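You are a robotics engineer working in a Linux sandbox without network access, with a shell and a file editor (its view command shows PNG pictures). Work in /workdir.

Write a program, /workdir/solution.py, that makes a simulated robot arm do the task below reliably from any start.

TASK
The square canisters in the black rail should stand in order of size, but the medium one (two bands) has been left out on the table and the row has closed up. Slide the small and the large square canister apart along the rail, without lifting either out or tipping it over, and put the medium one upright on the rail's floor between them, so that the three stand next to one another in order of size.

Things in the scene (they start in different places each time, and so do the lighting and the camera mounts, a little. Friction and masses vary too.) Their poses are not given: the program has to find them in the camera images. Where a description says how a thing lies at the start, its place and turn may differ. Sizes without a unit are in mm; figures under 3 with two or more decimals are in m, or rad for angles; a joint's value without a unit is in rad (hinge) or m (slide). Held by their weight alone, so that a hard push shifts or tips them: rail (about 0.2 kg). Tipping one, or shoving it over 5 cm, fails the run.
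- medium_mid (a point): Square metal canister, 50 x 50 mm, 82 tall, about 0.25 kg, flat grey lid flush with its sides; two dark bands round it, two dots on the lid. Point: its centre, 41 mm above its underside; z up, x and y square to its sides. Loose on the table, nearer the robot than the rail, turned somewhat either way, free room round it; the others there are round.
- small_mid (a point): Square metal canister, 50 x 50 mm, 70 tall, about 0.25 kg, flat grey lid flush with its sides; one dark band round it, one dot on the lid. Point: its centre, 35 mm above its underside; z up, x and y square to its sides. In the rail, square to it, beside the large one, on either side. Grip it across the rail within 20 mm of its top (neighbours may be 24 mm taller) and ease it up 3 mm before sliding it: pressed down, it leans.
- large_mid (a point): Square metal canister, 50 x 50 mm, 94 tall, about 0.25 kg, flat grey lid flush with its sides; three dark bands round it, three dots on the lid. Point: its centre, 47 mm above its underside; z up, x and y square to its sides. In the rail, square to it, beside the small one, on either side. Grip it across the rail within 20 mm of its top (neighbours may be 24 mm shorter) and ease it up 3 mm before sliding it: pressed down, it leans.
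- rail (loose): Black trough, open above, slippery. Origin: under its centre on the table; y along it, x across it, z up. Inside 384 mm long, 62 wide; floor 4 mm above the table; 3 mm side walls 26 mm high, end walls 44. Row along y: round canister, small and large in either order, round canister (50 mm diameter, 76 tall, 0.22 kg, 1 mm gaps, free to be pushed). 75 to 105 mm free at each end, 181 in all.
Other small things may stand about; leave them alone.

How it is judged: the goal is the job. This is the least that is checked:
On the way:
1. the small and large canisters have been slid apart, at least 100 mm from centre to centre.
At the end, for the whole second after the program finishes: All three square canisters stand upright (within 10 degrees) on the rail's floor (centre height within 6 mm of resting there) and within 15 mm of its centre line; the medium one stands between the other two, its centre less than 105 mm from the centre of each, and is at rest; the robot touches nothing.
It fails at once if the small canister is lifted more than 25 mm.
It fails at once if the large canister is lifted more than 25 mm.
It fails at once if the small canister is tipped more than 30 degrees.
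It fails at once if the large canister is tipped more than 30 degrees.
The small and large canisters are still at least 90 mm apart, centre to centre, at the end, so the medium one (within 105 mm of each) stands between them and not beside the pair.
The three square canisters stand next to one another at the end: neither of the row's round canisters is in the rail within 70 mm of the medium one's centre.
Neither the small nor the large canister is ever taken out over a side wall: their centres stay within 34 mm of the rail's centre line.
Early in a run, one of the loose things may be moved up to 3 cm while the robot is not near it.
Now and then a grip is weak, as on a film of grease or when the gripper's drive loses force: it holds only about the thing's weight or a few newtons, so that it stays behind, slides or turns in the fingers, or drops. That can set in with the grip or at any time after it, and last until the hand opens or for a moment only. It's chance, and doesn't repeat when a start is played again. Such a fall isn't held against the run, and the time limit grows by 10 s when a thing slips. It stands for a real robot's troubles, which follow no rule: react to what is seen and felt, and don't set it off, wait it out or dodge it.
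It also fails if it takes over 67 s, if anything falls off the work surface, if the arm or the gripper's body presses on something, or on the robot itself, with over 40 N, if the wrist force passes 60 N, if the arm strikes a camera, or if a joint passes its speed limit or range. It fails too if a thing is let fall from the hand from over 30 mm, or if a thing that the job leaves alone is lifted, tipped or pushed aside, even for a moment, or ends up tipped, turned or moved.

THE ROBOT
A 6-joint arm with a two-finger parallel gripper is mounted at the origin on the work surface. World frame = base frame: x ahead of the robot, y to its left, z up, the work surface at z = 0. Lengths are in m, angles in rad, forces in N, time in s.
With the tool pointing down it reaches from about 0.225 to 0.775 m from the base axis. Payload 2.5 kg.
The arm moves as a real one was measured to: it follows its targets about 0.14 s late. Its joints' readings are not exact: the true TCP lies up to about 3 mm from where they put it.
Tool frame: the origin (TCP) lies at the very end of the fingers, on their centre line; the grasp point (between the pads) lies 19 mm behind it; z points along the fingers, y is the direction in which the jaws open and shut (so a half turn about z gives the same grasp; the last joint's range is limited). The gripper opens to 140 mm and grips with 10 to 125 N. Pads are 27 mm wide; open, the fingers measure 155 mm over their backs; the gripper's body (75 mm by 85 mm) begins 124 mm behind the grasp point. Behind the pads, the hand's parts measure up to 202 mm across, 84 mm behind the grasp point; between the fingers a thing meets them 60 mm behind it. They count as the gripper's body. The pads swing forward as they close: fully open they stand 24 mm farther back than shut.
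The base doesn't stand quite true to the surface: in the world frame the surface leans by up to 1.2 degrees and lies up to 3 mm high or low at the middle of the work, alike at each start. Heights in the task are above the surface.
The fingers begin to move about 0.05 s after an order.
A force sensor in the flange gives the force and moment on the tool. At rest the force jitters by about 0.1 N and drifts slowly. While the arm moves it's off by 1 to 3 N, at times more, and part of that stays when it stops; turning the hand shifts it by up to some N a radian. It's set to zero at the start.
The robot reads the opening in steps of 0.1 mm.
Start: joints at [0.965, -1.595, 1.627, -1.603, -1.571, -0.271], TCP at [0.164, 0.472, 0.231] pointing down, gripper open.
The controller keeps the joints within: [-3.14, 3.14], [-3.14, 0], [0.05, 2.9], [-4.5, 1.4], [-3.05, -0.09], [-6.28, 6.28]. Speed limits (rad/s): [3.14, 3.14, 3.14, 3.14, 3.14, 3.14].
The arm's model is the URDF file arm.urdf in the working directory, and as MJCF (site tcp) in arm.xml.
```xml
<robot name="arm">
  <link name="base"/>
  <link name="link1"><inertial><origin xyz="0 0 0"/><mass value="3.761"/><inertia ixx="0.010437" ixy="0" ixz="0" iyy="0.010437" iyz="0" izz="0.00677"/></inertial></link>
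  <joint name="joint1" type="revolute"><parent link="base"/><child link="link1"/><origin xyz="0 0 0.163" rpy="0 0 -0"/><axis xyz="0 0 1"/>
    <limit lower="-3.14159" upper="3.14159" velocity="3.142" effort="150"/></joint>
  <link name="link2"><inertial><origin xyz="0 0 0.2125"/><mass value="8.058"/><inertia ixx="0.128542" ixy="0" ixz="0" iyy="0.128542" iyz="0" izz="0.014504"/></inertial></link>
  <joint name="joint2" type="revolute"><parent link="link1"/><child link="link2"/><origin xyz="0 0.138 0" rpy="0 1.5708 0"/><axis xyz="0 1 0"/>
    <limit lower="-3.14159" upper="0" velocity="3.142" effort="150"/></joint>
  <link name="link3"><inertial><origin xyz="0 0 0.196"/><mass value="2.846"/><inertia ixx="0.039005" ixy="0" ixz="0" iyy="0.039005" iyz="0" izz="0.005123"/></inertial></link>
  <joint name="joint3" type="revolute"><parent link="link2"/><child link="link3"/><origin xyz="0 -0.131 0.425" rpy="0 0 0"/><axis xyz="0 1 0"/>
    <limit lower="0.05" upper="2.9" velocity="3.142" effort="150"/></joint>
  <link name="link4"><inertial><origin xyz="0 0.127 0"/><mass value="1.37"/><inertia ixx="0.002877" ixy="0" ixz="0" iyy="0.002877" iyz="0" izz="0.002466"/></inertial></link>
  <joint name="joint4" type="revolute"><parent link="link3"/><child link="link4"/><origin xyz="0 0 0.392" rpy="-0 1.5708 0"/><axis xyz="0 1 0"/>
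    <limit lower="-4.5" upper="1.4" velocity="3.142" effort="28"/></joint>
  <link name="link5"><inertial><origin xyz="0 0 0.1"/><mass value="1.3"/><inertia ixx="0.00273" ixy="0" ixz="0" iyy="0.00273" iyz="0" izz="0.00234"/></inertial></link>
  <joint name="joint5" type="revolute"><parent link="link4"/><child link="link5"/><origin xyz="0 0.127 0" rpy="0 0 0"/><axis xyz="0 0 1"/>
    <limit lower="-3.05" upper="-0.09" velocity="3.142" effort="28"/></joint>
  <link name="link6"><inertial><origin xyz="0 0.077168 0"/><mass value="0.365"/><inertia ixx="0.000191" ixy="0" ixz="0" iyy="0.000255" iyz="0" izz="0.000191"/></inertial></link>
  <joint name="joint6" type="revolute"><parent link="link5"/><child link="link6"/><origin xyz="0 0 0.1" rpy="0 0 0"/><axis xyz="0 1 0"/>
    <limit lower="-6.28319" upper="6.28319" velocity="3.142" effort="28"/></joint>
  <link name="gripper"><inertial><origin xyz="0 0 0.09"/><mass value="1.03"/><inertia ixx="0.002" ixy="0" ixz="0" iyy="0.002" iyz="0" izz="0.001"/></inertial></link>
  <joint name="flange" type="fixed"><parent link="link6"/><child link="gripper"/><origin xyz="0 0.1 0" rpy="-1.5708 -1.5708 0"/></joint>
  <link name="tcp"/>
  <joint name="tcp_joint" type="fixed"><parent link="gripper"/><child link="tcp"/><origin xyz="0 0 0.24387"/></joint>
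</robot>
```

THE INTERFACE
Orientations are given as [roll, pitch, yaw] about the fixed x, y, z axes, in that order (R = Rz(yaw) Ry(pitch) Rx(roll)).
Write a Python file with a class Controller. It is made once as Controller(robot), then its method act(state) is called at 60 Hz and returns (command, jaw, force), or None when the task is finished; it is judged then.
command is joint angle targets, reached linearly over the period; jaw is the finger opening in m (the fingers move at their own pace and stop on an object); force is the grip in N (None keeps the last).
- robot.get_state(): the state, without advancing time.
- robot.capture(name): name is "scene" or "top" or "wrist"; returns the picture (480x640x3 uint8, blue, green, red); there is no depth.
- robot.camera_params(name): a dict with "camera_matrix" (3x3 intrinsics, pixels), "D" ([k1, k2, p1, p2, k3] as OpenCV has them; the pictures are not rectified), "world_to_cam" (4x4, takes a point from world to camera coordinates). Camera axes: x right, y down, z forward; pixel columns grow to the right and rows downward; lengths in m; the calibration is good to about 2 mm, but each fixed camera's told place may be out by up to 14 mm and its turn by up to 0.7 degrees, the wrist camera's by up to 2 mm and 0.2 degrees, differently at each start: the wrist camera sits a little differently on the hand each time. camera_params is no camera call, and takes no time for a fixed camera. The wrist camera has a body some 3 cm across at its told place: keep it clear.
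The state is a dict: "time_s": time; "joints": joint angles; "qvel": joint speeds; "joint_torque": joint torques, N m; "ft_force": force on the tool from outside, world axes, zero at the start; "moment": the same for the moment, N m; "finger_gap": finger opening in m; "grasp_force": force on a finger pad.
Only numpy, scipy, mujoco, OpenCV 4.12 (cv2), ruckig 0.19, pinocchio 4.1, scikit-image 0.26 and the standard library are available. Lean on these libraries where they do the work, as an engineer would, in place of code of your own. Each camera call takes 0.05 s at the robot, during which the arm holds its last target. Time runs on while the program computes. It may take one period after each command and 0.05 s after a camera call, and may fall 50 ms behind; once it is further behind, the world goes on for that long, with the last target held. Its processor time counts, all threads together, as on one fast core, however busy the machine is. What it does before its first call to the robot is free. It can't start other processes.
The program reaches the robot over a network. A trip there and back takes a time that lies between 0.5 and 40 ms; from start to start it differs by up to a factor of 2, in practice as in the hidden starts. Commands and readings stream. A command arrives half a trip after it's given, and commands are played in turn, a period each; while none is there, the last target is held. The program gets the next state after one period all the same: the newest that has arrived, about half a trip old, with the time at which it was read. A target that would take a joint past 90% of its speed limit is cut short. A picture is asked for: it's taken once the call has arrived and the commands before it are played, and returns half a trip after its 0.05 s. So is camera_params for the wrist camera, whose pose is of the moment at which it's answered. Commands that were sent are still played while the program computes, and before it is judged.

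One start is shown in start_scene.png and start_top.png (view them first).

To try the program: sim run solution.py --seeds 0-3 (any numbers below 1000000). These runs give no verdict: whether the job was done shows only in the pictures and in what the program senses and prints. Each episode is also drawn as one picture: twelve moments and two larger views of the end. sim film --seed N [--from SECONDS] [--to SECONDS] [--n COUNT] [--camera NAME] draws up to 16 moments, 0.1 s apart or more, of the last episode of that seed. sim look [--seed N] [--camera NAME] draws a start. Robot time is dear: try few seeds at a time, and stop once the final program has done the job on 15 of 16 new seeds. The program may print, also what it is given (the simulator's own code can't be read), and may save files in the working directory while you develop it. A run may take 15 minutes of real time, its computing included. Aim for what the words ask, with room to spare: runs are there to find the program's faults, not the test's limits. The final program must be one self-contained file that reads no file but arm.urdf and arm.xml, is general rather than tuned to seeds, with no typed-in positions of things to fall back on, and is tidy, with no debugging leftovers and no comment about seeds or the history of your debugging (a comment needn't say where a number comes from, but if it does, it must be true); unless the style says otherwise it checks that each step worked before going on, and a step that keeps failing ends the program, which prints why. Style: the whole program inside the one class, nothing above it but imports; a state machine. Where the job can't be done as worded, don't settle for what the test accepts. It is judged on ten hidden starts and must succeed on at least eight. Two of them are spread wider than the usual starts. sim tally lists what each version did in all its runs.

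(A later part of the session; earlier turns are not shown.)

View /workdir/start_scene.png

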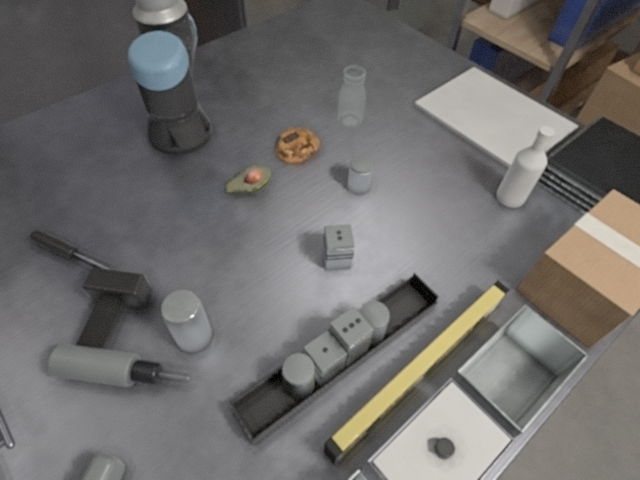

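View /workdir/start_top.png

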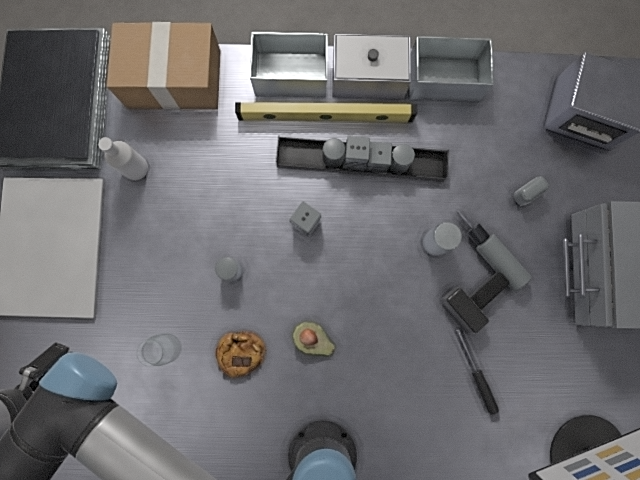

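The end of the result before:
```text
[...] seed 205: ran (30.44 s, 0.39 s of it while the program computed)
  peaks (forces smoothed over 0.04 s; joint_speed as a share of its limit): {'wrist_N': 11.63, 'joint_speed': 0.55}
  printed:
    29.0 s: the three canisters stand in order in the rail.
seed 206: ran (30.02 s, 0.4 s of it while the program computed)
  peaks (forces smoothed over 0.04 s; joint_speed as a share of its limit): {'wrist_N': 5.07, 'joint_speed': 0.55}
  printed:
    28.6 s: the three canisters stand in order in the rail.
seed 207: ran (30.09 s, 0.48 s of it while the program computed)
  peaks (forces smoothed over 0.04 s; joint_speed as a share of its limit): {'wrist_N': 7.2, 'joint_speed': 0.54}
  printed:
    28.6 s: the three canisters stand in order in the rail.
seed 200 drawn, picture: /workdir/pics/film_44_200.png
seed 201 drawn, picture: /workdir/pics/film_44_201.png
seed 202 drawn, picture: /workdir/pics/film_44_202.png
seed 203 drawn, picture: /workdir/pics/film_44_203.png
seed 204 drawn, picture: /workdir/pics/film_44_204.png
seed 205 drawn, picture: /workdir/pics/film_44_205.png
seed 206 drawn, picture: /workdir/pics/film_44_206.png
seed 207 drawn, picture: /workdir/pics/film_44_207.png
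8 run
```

```bash
cd /workdir; sim run solution.py --seeds 208-215 | grep -v drawn; python - <<'E'
import cv2,glob,numpy as np
f=[sorted(glob.glob(f'pics/film_*_{s}.png'))[-1] for s in range(200,216)]
im=[cv2.resize(cv2.imread(x)[675:],None,fx=.8,fy=.8) for x in f]
for k in range(2):cv2.imwrite(f'm{k}.png',np.vstack([np.hstack(im[k*8+i*2:k*8+i*2+2]) for i in range(4)]))
E
```

View /workdir/m0.png

View /workdir/m1.png

```text
seed 208: ran (40.41 s, 0.58 s of it while the program computed)
  peaks (forces smoothed over 0.04 s; joint_speed as a share of its limit): {'wrist_N': 7.25, 'joint_speed': 0.62}
  printed:
    21.6 s: pick failed: the medium canister slips in the fingers.
    39.0 s: the three canisters stand in order in the rail.
seed 209: ran (30.41 s, 0.57 s of it while the program computed)
  peaks (forces smoothed over 0.04 s; joint_speed as a share of its limit): {'wrist_N': 5.12, 'joint_speed': 0.54}
  printed:
    28.9 s: the three canisters stand in order in the rail.
seed 210: ran (30.59 s, 0.61 s of it while the program computed)
  peaks (forces smoothed over 0.04 s; joint_speed as a share of its limit): {'wrist_N': 7.35, 'joint_speed': 0.6}
  printed:
    29.1 s: the three canisters stand in order in the rail.
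seed 211: ran (30.82 s, 0.4 s of it while the program computed)
  peaks (forces smoothed over 0.04 s; joint_speed as a share of its limit): {'wrist_N': 5.69, 'joint_speed': 0.62}
  printed:
    29.4 s: the three canisters stand in order in the rail.
seed 212: ran (30.23 s, 0.39 s of it while the program computed)
  peaks (forces smoothed over 0.04 s; joint_speed as a share of its limit): {'wrist_N': 6.75, 'joint_speed': 0.6}
  printed:
    28.8 s: the three canisters stand in order in the rail.
seed 213: ran (30.26 s, 0.43 s of it while the program computed)
  peaks (forces smoothed over 0.04 s; joint_speed as a share of its limit): {'wrist_N': 6.39, 'joint_speed': 0.57}
  printed:
    28.9 s: the three canisters stand in order in the rail.
seed 214: ran (30.88 s, 0.48 s of it while the program computed)
  peaks (forces smoothed over 0.04 s; joint_speed as a share of its limit): {'wrist_N': 6.75, 'joint_speed': 0.6}
  printed:
    29.5 s: the three canisters stand in order in the rail.
seed 215: ran (33.17 s, 0.49 s of it while the program computed)
  peaks (forces smoothed over 0.04 s; joint_speed as a share of its limit): {'wrist_N': 5.37, 'joint_speed': 0.59}
  printed:
    31.7 s: the three canisters stand in order in the rail.
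8 run
```

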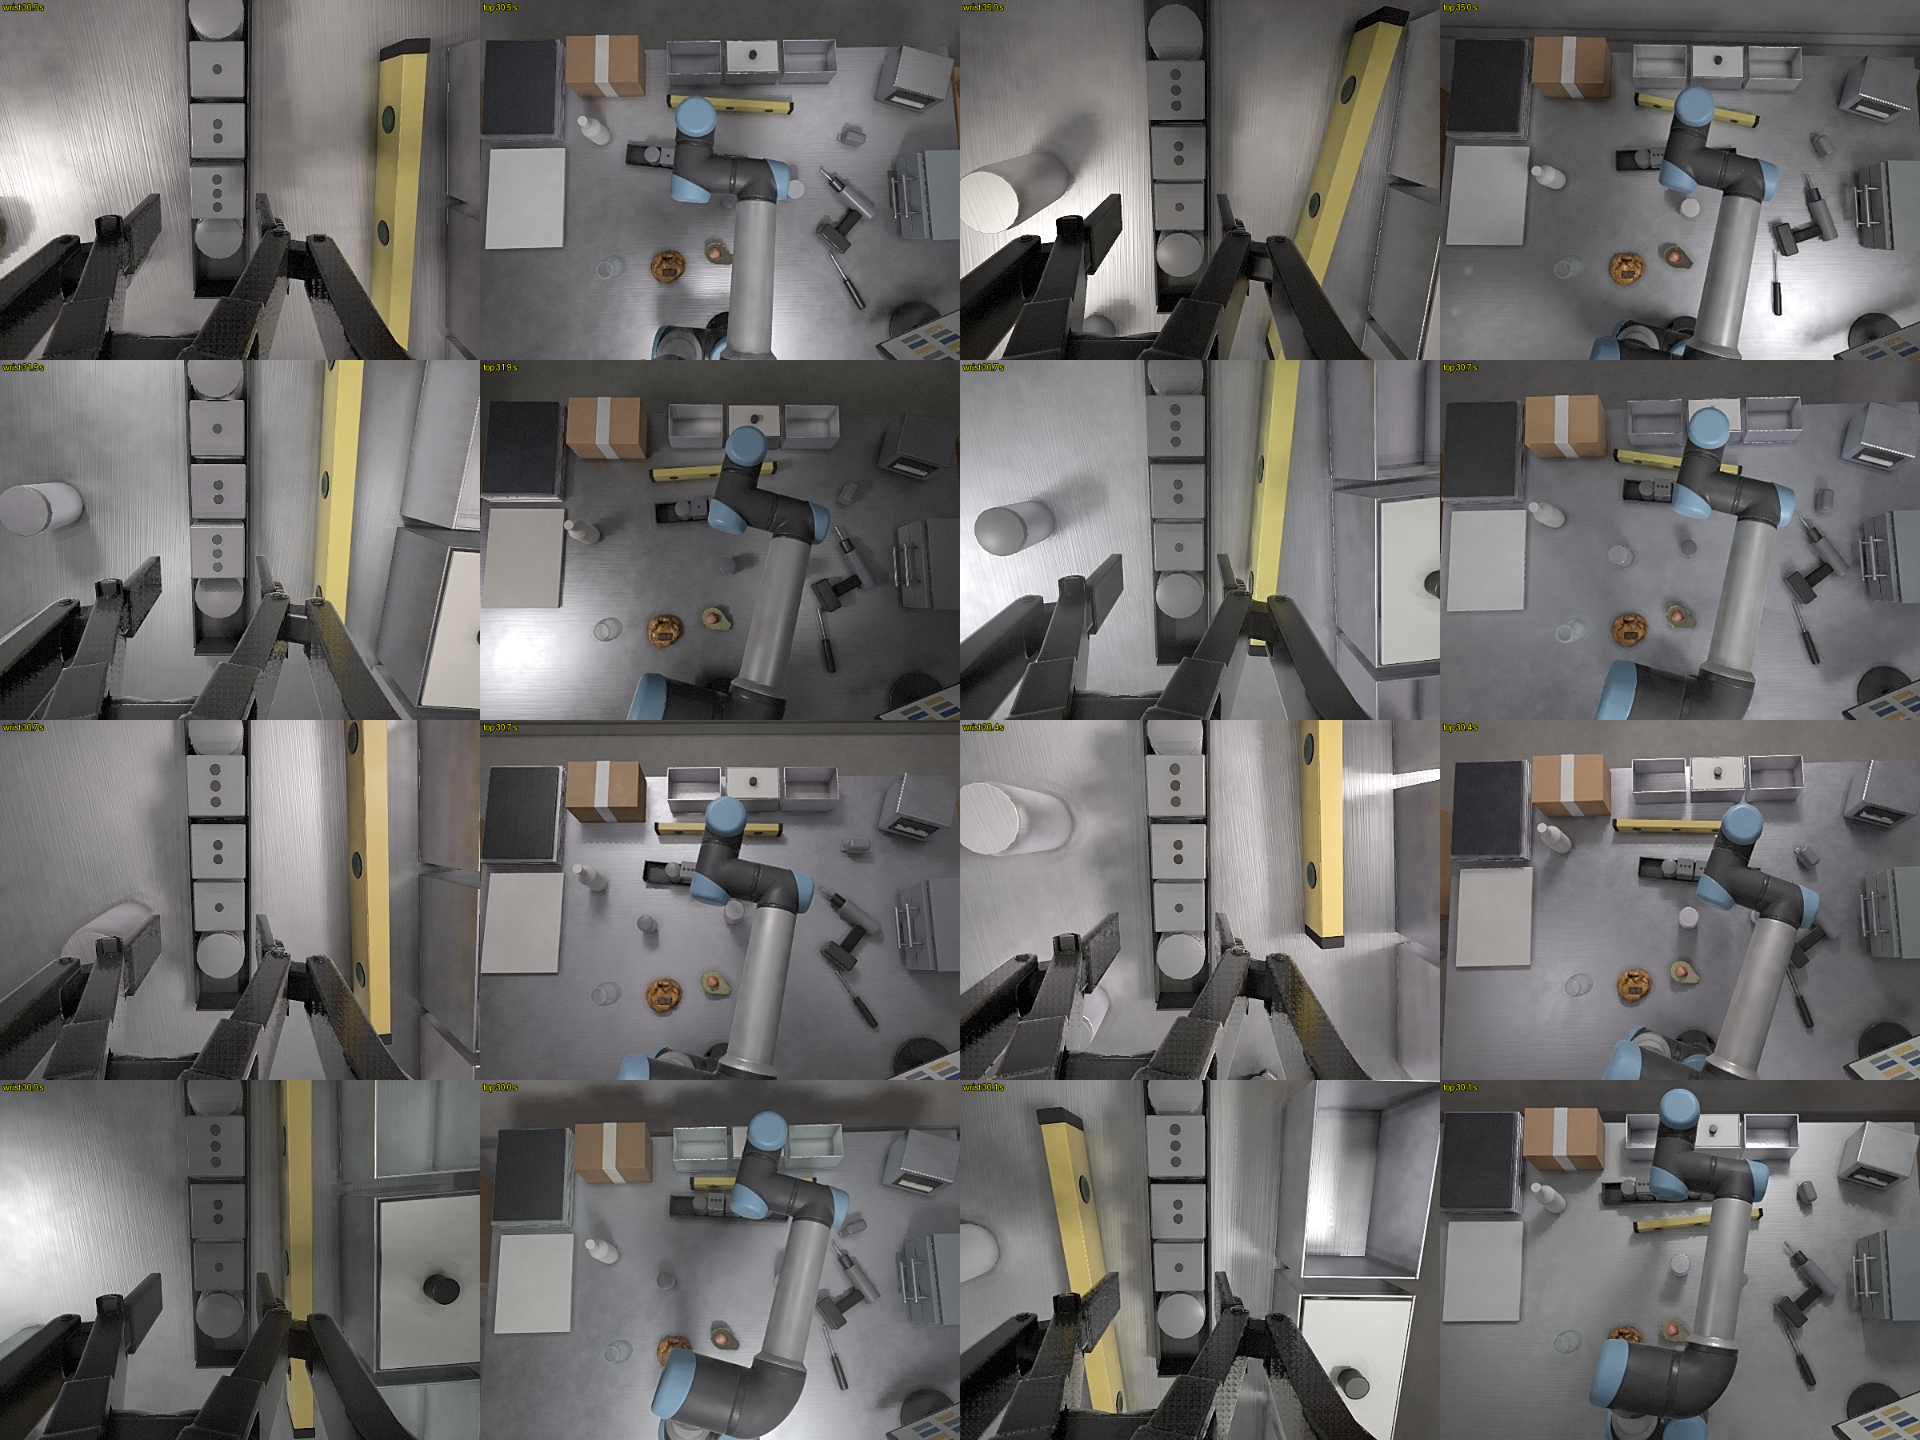

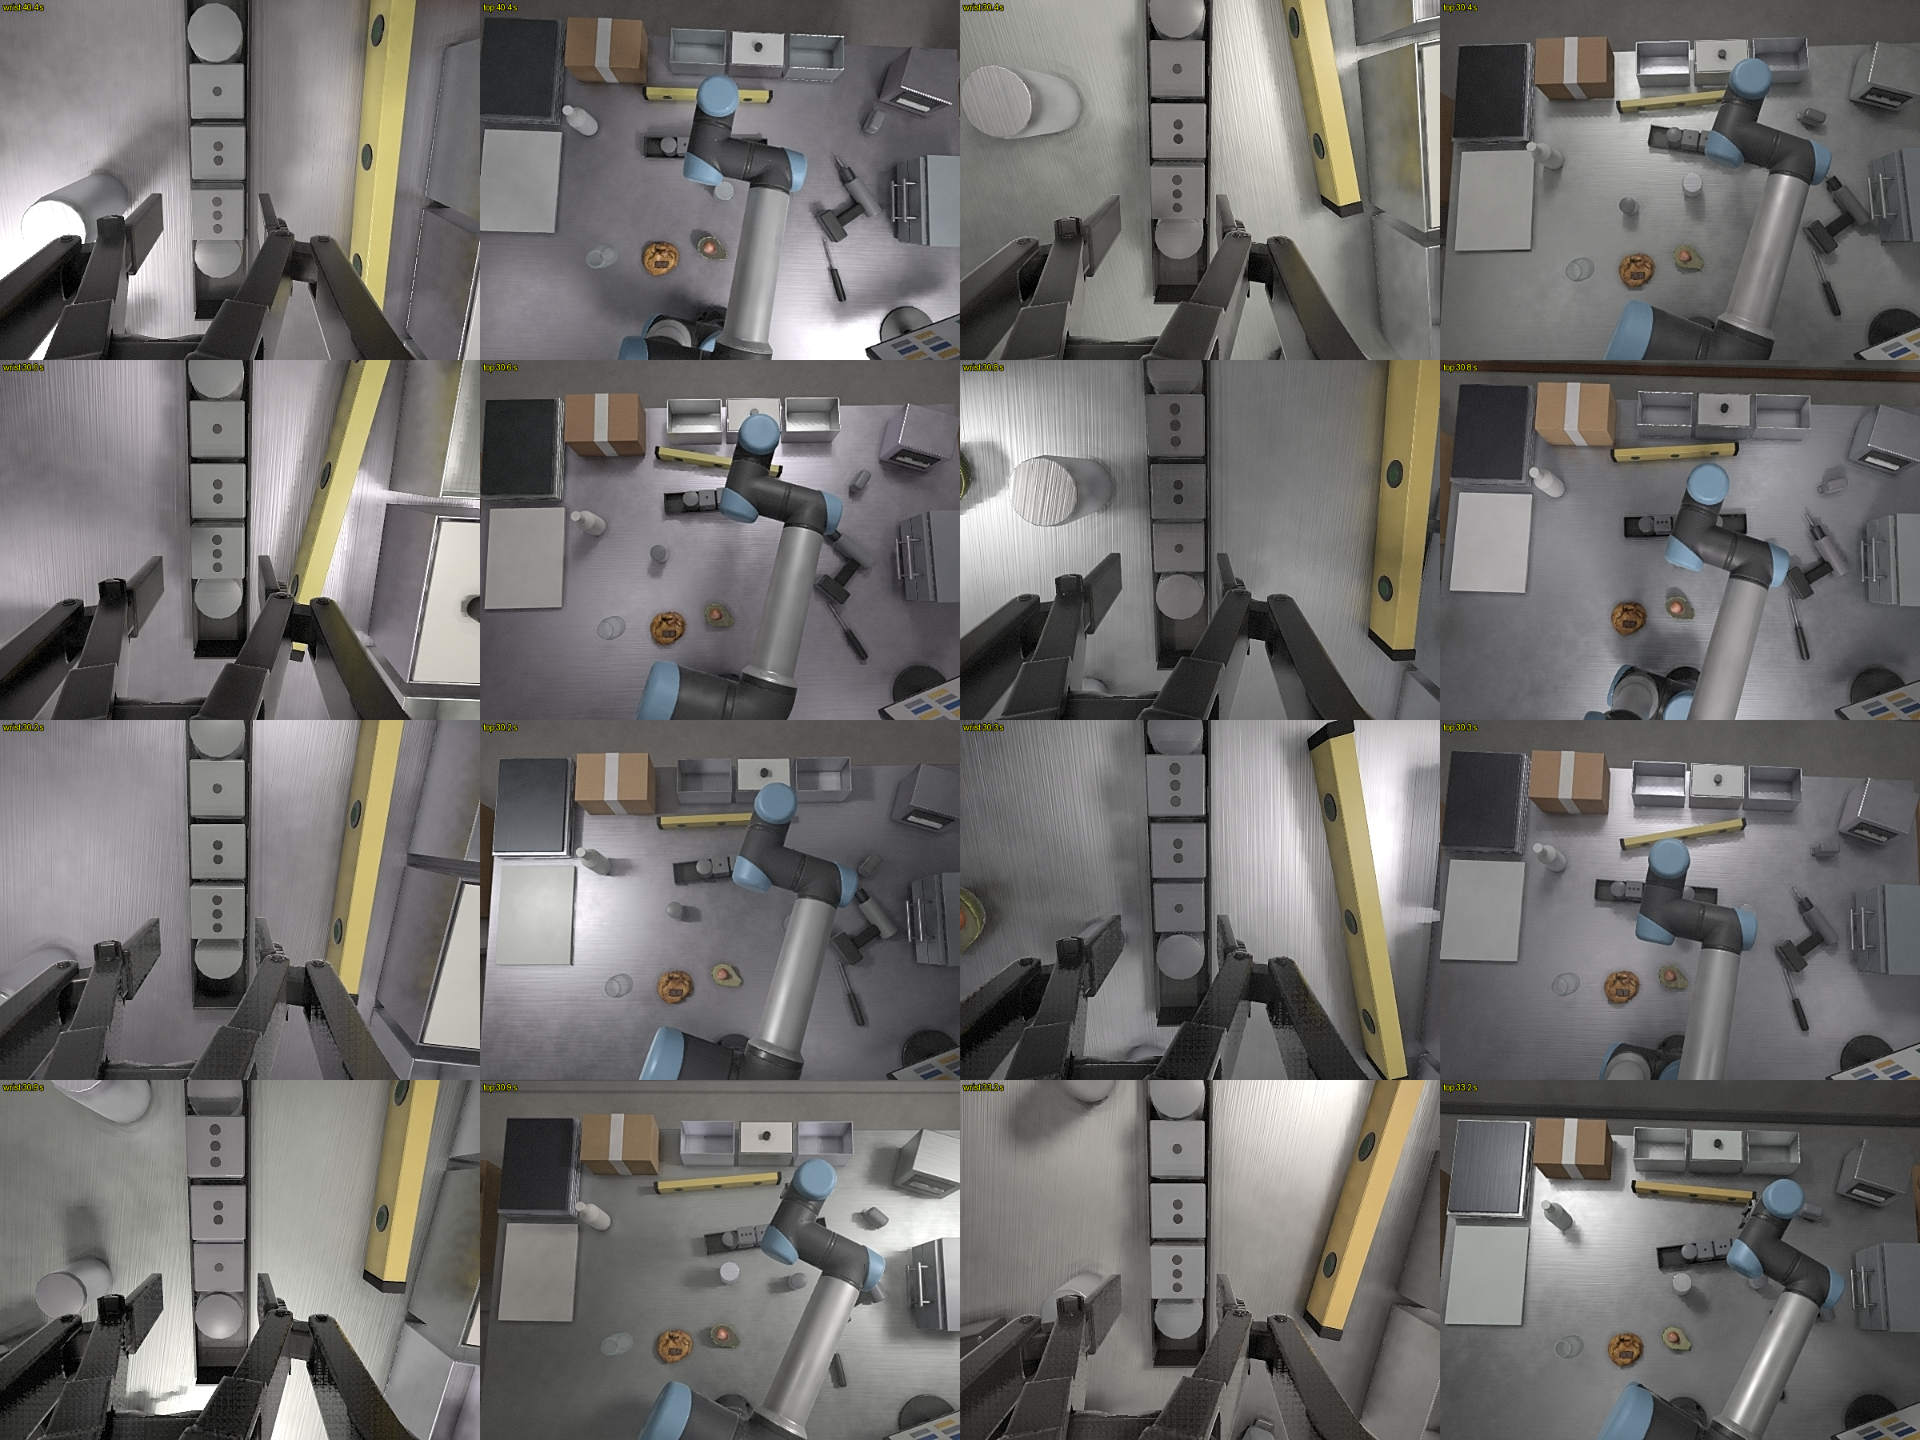

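```bash
cd /workdir; grep -n -i -E "seed|debug|pickle|self\.score|open\(" solution.py | grep -v _is_open; python - <<'E'
import re
s=open('solution.py').read()
print([n for n in set(re.findall(r'def (_\w+)',s)+re.findall(r'^    ([A-Z_]+) =',s,re.M)) if len(re.findall(r'\b'+n+r'\b',s))<2], len(s.splitlines()))
E
sim tally; mkdir -p dev; mv t*.py probe*.py mk*.py dev.py fault.py show.py m*.png o.txt data dev/; ls
```

```text
['__init__'] 589
version 1, probe0.py: 1 runs, on seeds 0; peak wrist force 0 N, highest fall 0 mm, largest shift of a thing to be left alone 0 mm
version 2, probe1.py: 2 runs, on seeds 2-3; peak wrist force 40 N, highest fall 0 mm, largest shift of a thing to be left alone 0 mm
version 3, dev.py: 2 runs, on seeds 0-1; peak wrist force 6 N, highest fall 0 mm, largest shift of a thing to be left alone 30 mm
version 4, dev.py: 12 runs, on seeds 0-11; peak wrist force 14 N, highest fall 0 mm, largest shift of a thing to be left alone 30 mm
version 5, fault.py: 4 runs, on seeds 12-15; peak wrist force 7 N, highest fall 90 mm, largest shift of a thing to be left alone 30 mm
version 6, fault.py: 2 runs, on seeds 16-17; peak wrist force 30 N, highest fall 7 mm, largest shift of a thing to be left alone 30 mm
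version 7, dev.py: 3 runs, on seeds 17,27-28; peak wrist force 8 N, highest fall 0 mm, largest shift of a thing to be left alone 30 mm
version 8, solution.py: 8 runs, on seeds 100-107; peak wrist force 9 N, highest fall 0 mm, largest shift of a thing to be left alone 33 mm
version 9, dev.py: 1 runs, on seeds 104; peak wrist force 5 N, highest fall 0 mm, largest shift of a thing to be left alone 31 mm
version 10, solution.py as it stands: 17 runs, on seeds 104,200-215; peak wrist force 12 N, highest fall 0 mm, largest shift of a thing to be left alone 30 mm
arm.urdf
arm.xml
dev
pics
solution.py
start_scene.png
start_top.png
```

```bash
cd /workdir; python - <<'E'
import cv2,glob,numpy as np,subprocess
T=[]
for s in range(200,216):
    p=subprocess.run(f'sim look --seed {s} --camera top',shell=True,capture_output=True,text=True).stdout.split()[-1]
    a=cv2.resize(cv2.imread(p,0),(600,450),interpolation=cv2.INTER_AREA).astype(np.float32)
    b=cv2.imread(sorted(glob.glob(f'pics/film_*_{s}.png'))[-1],0)[675:1125,600:1200].astype(np.float32)
    n=lambda x:np.clip(128+200*np.log((cv2.GaussianBlur(x,(0,0),.8)+5)/(cv2.GaussianBlur(x,(0,0),12)+5)),0,255)
    T.append(np.dstack([n(a),n(a),n(b)])[70:390,80:560].astype(np.uint8))
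cv2.imwrite('dev/diff.png',np.vstack([np.hstack(T[i*4:i*4+4]) for i in range(4)]))
E
```

View /workdir/dev/diff.png

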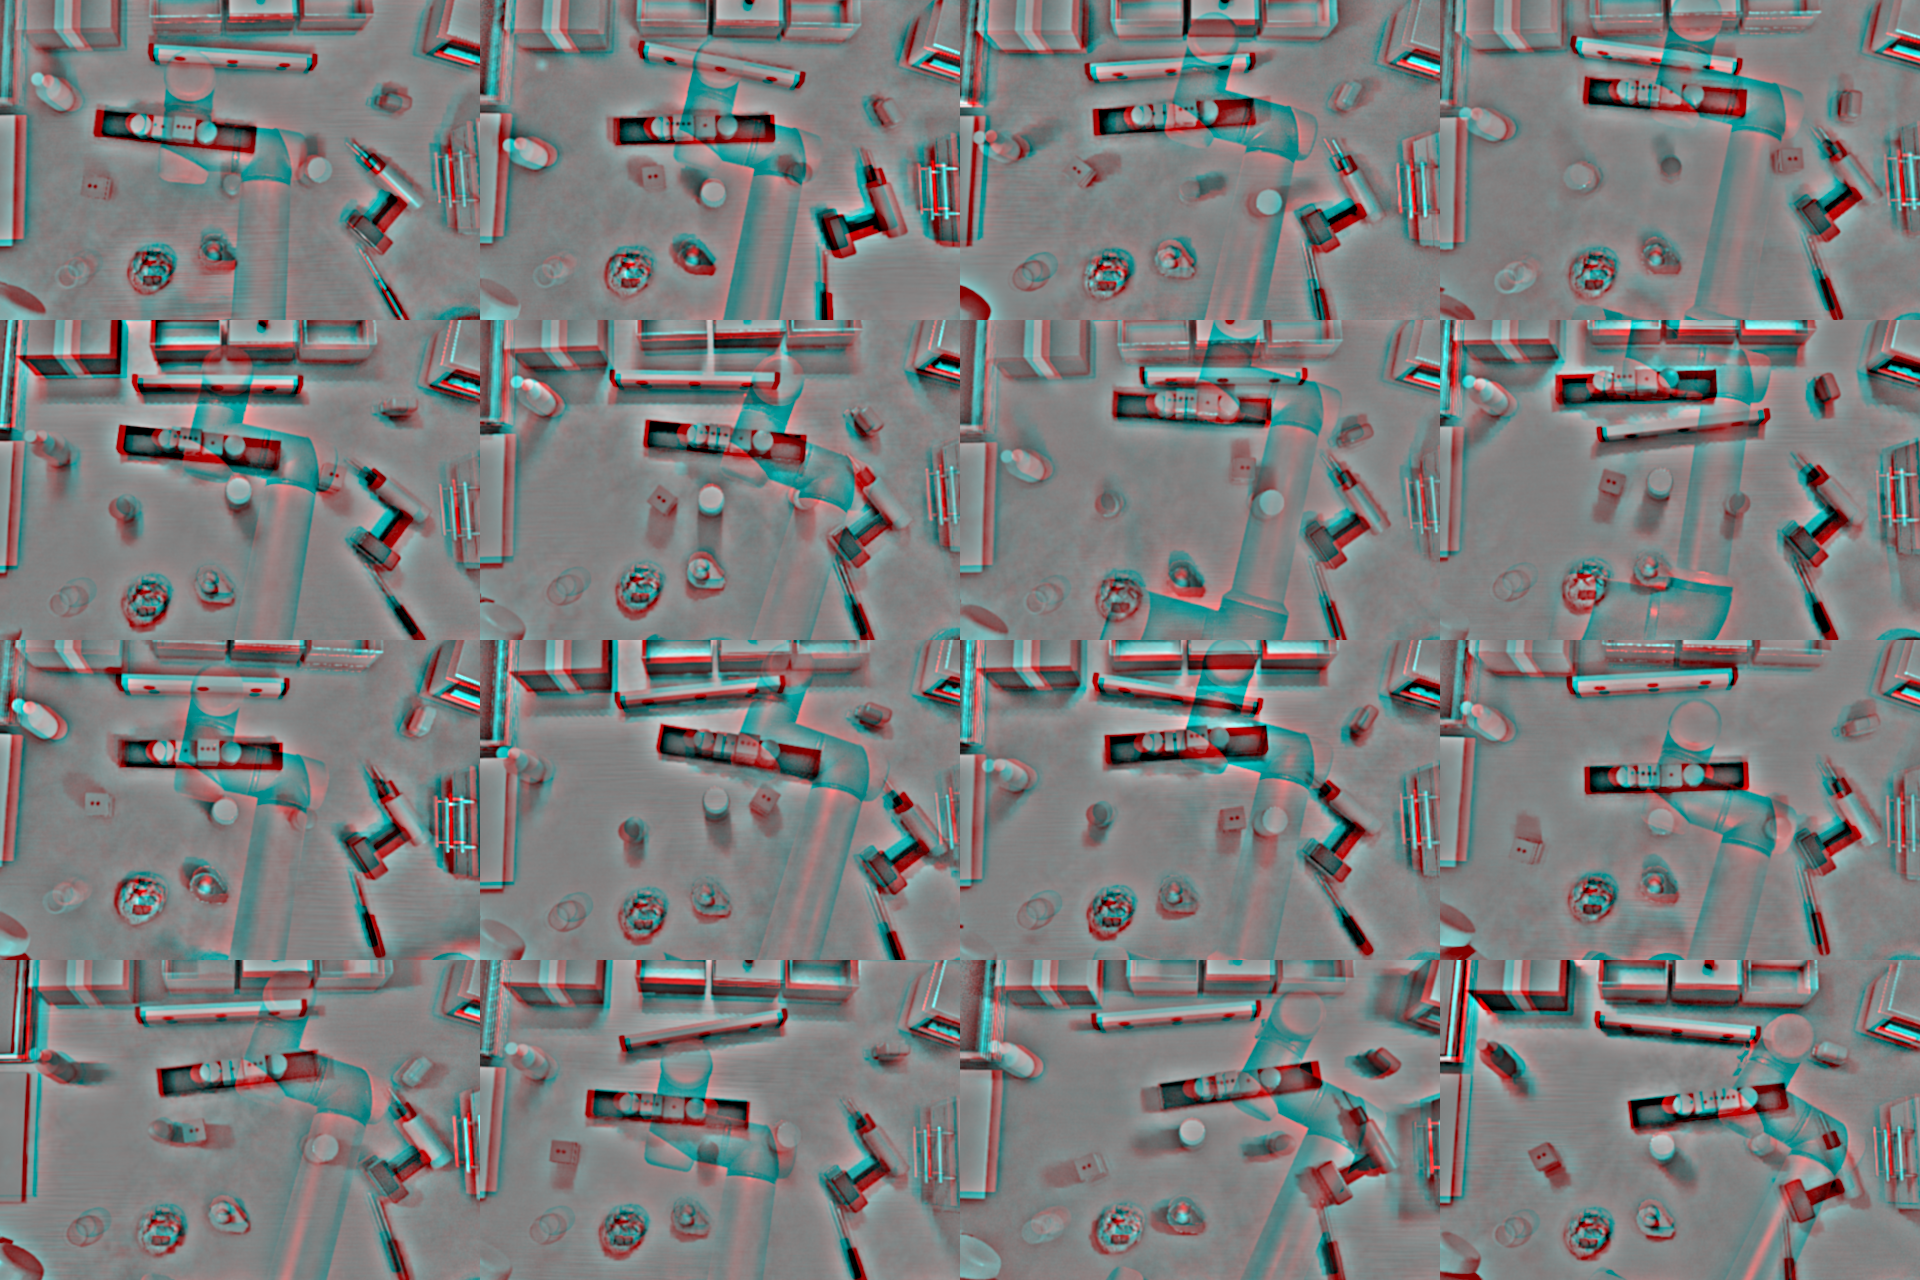

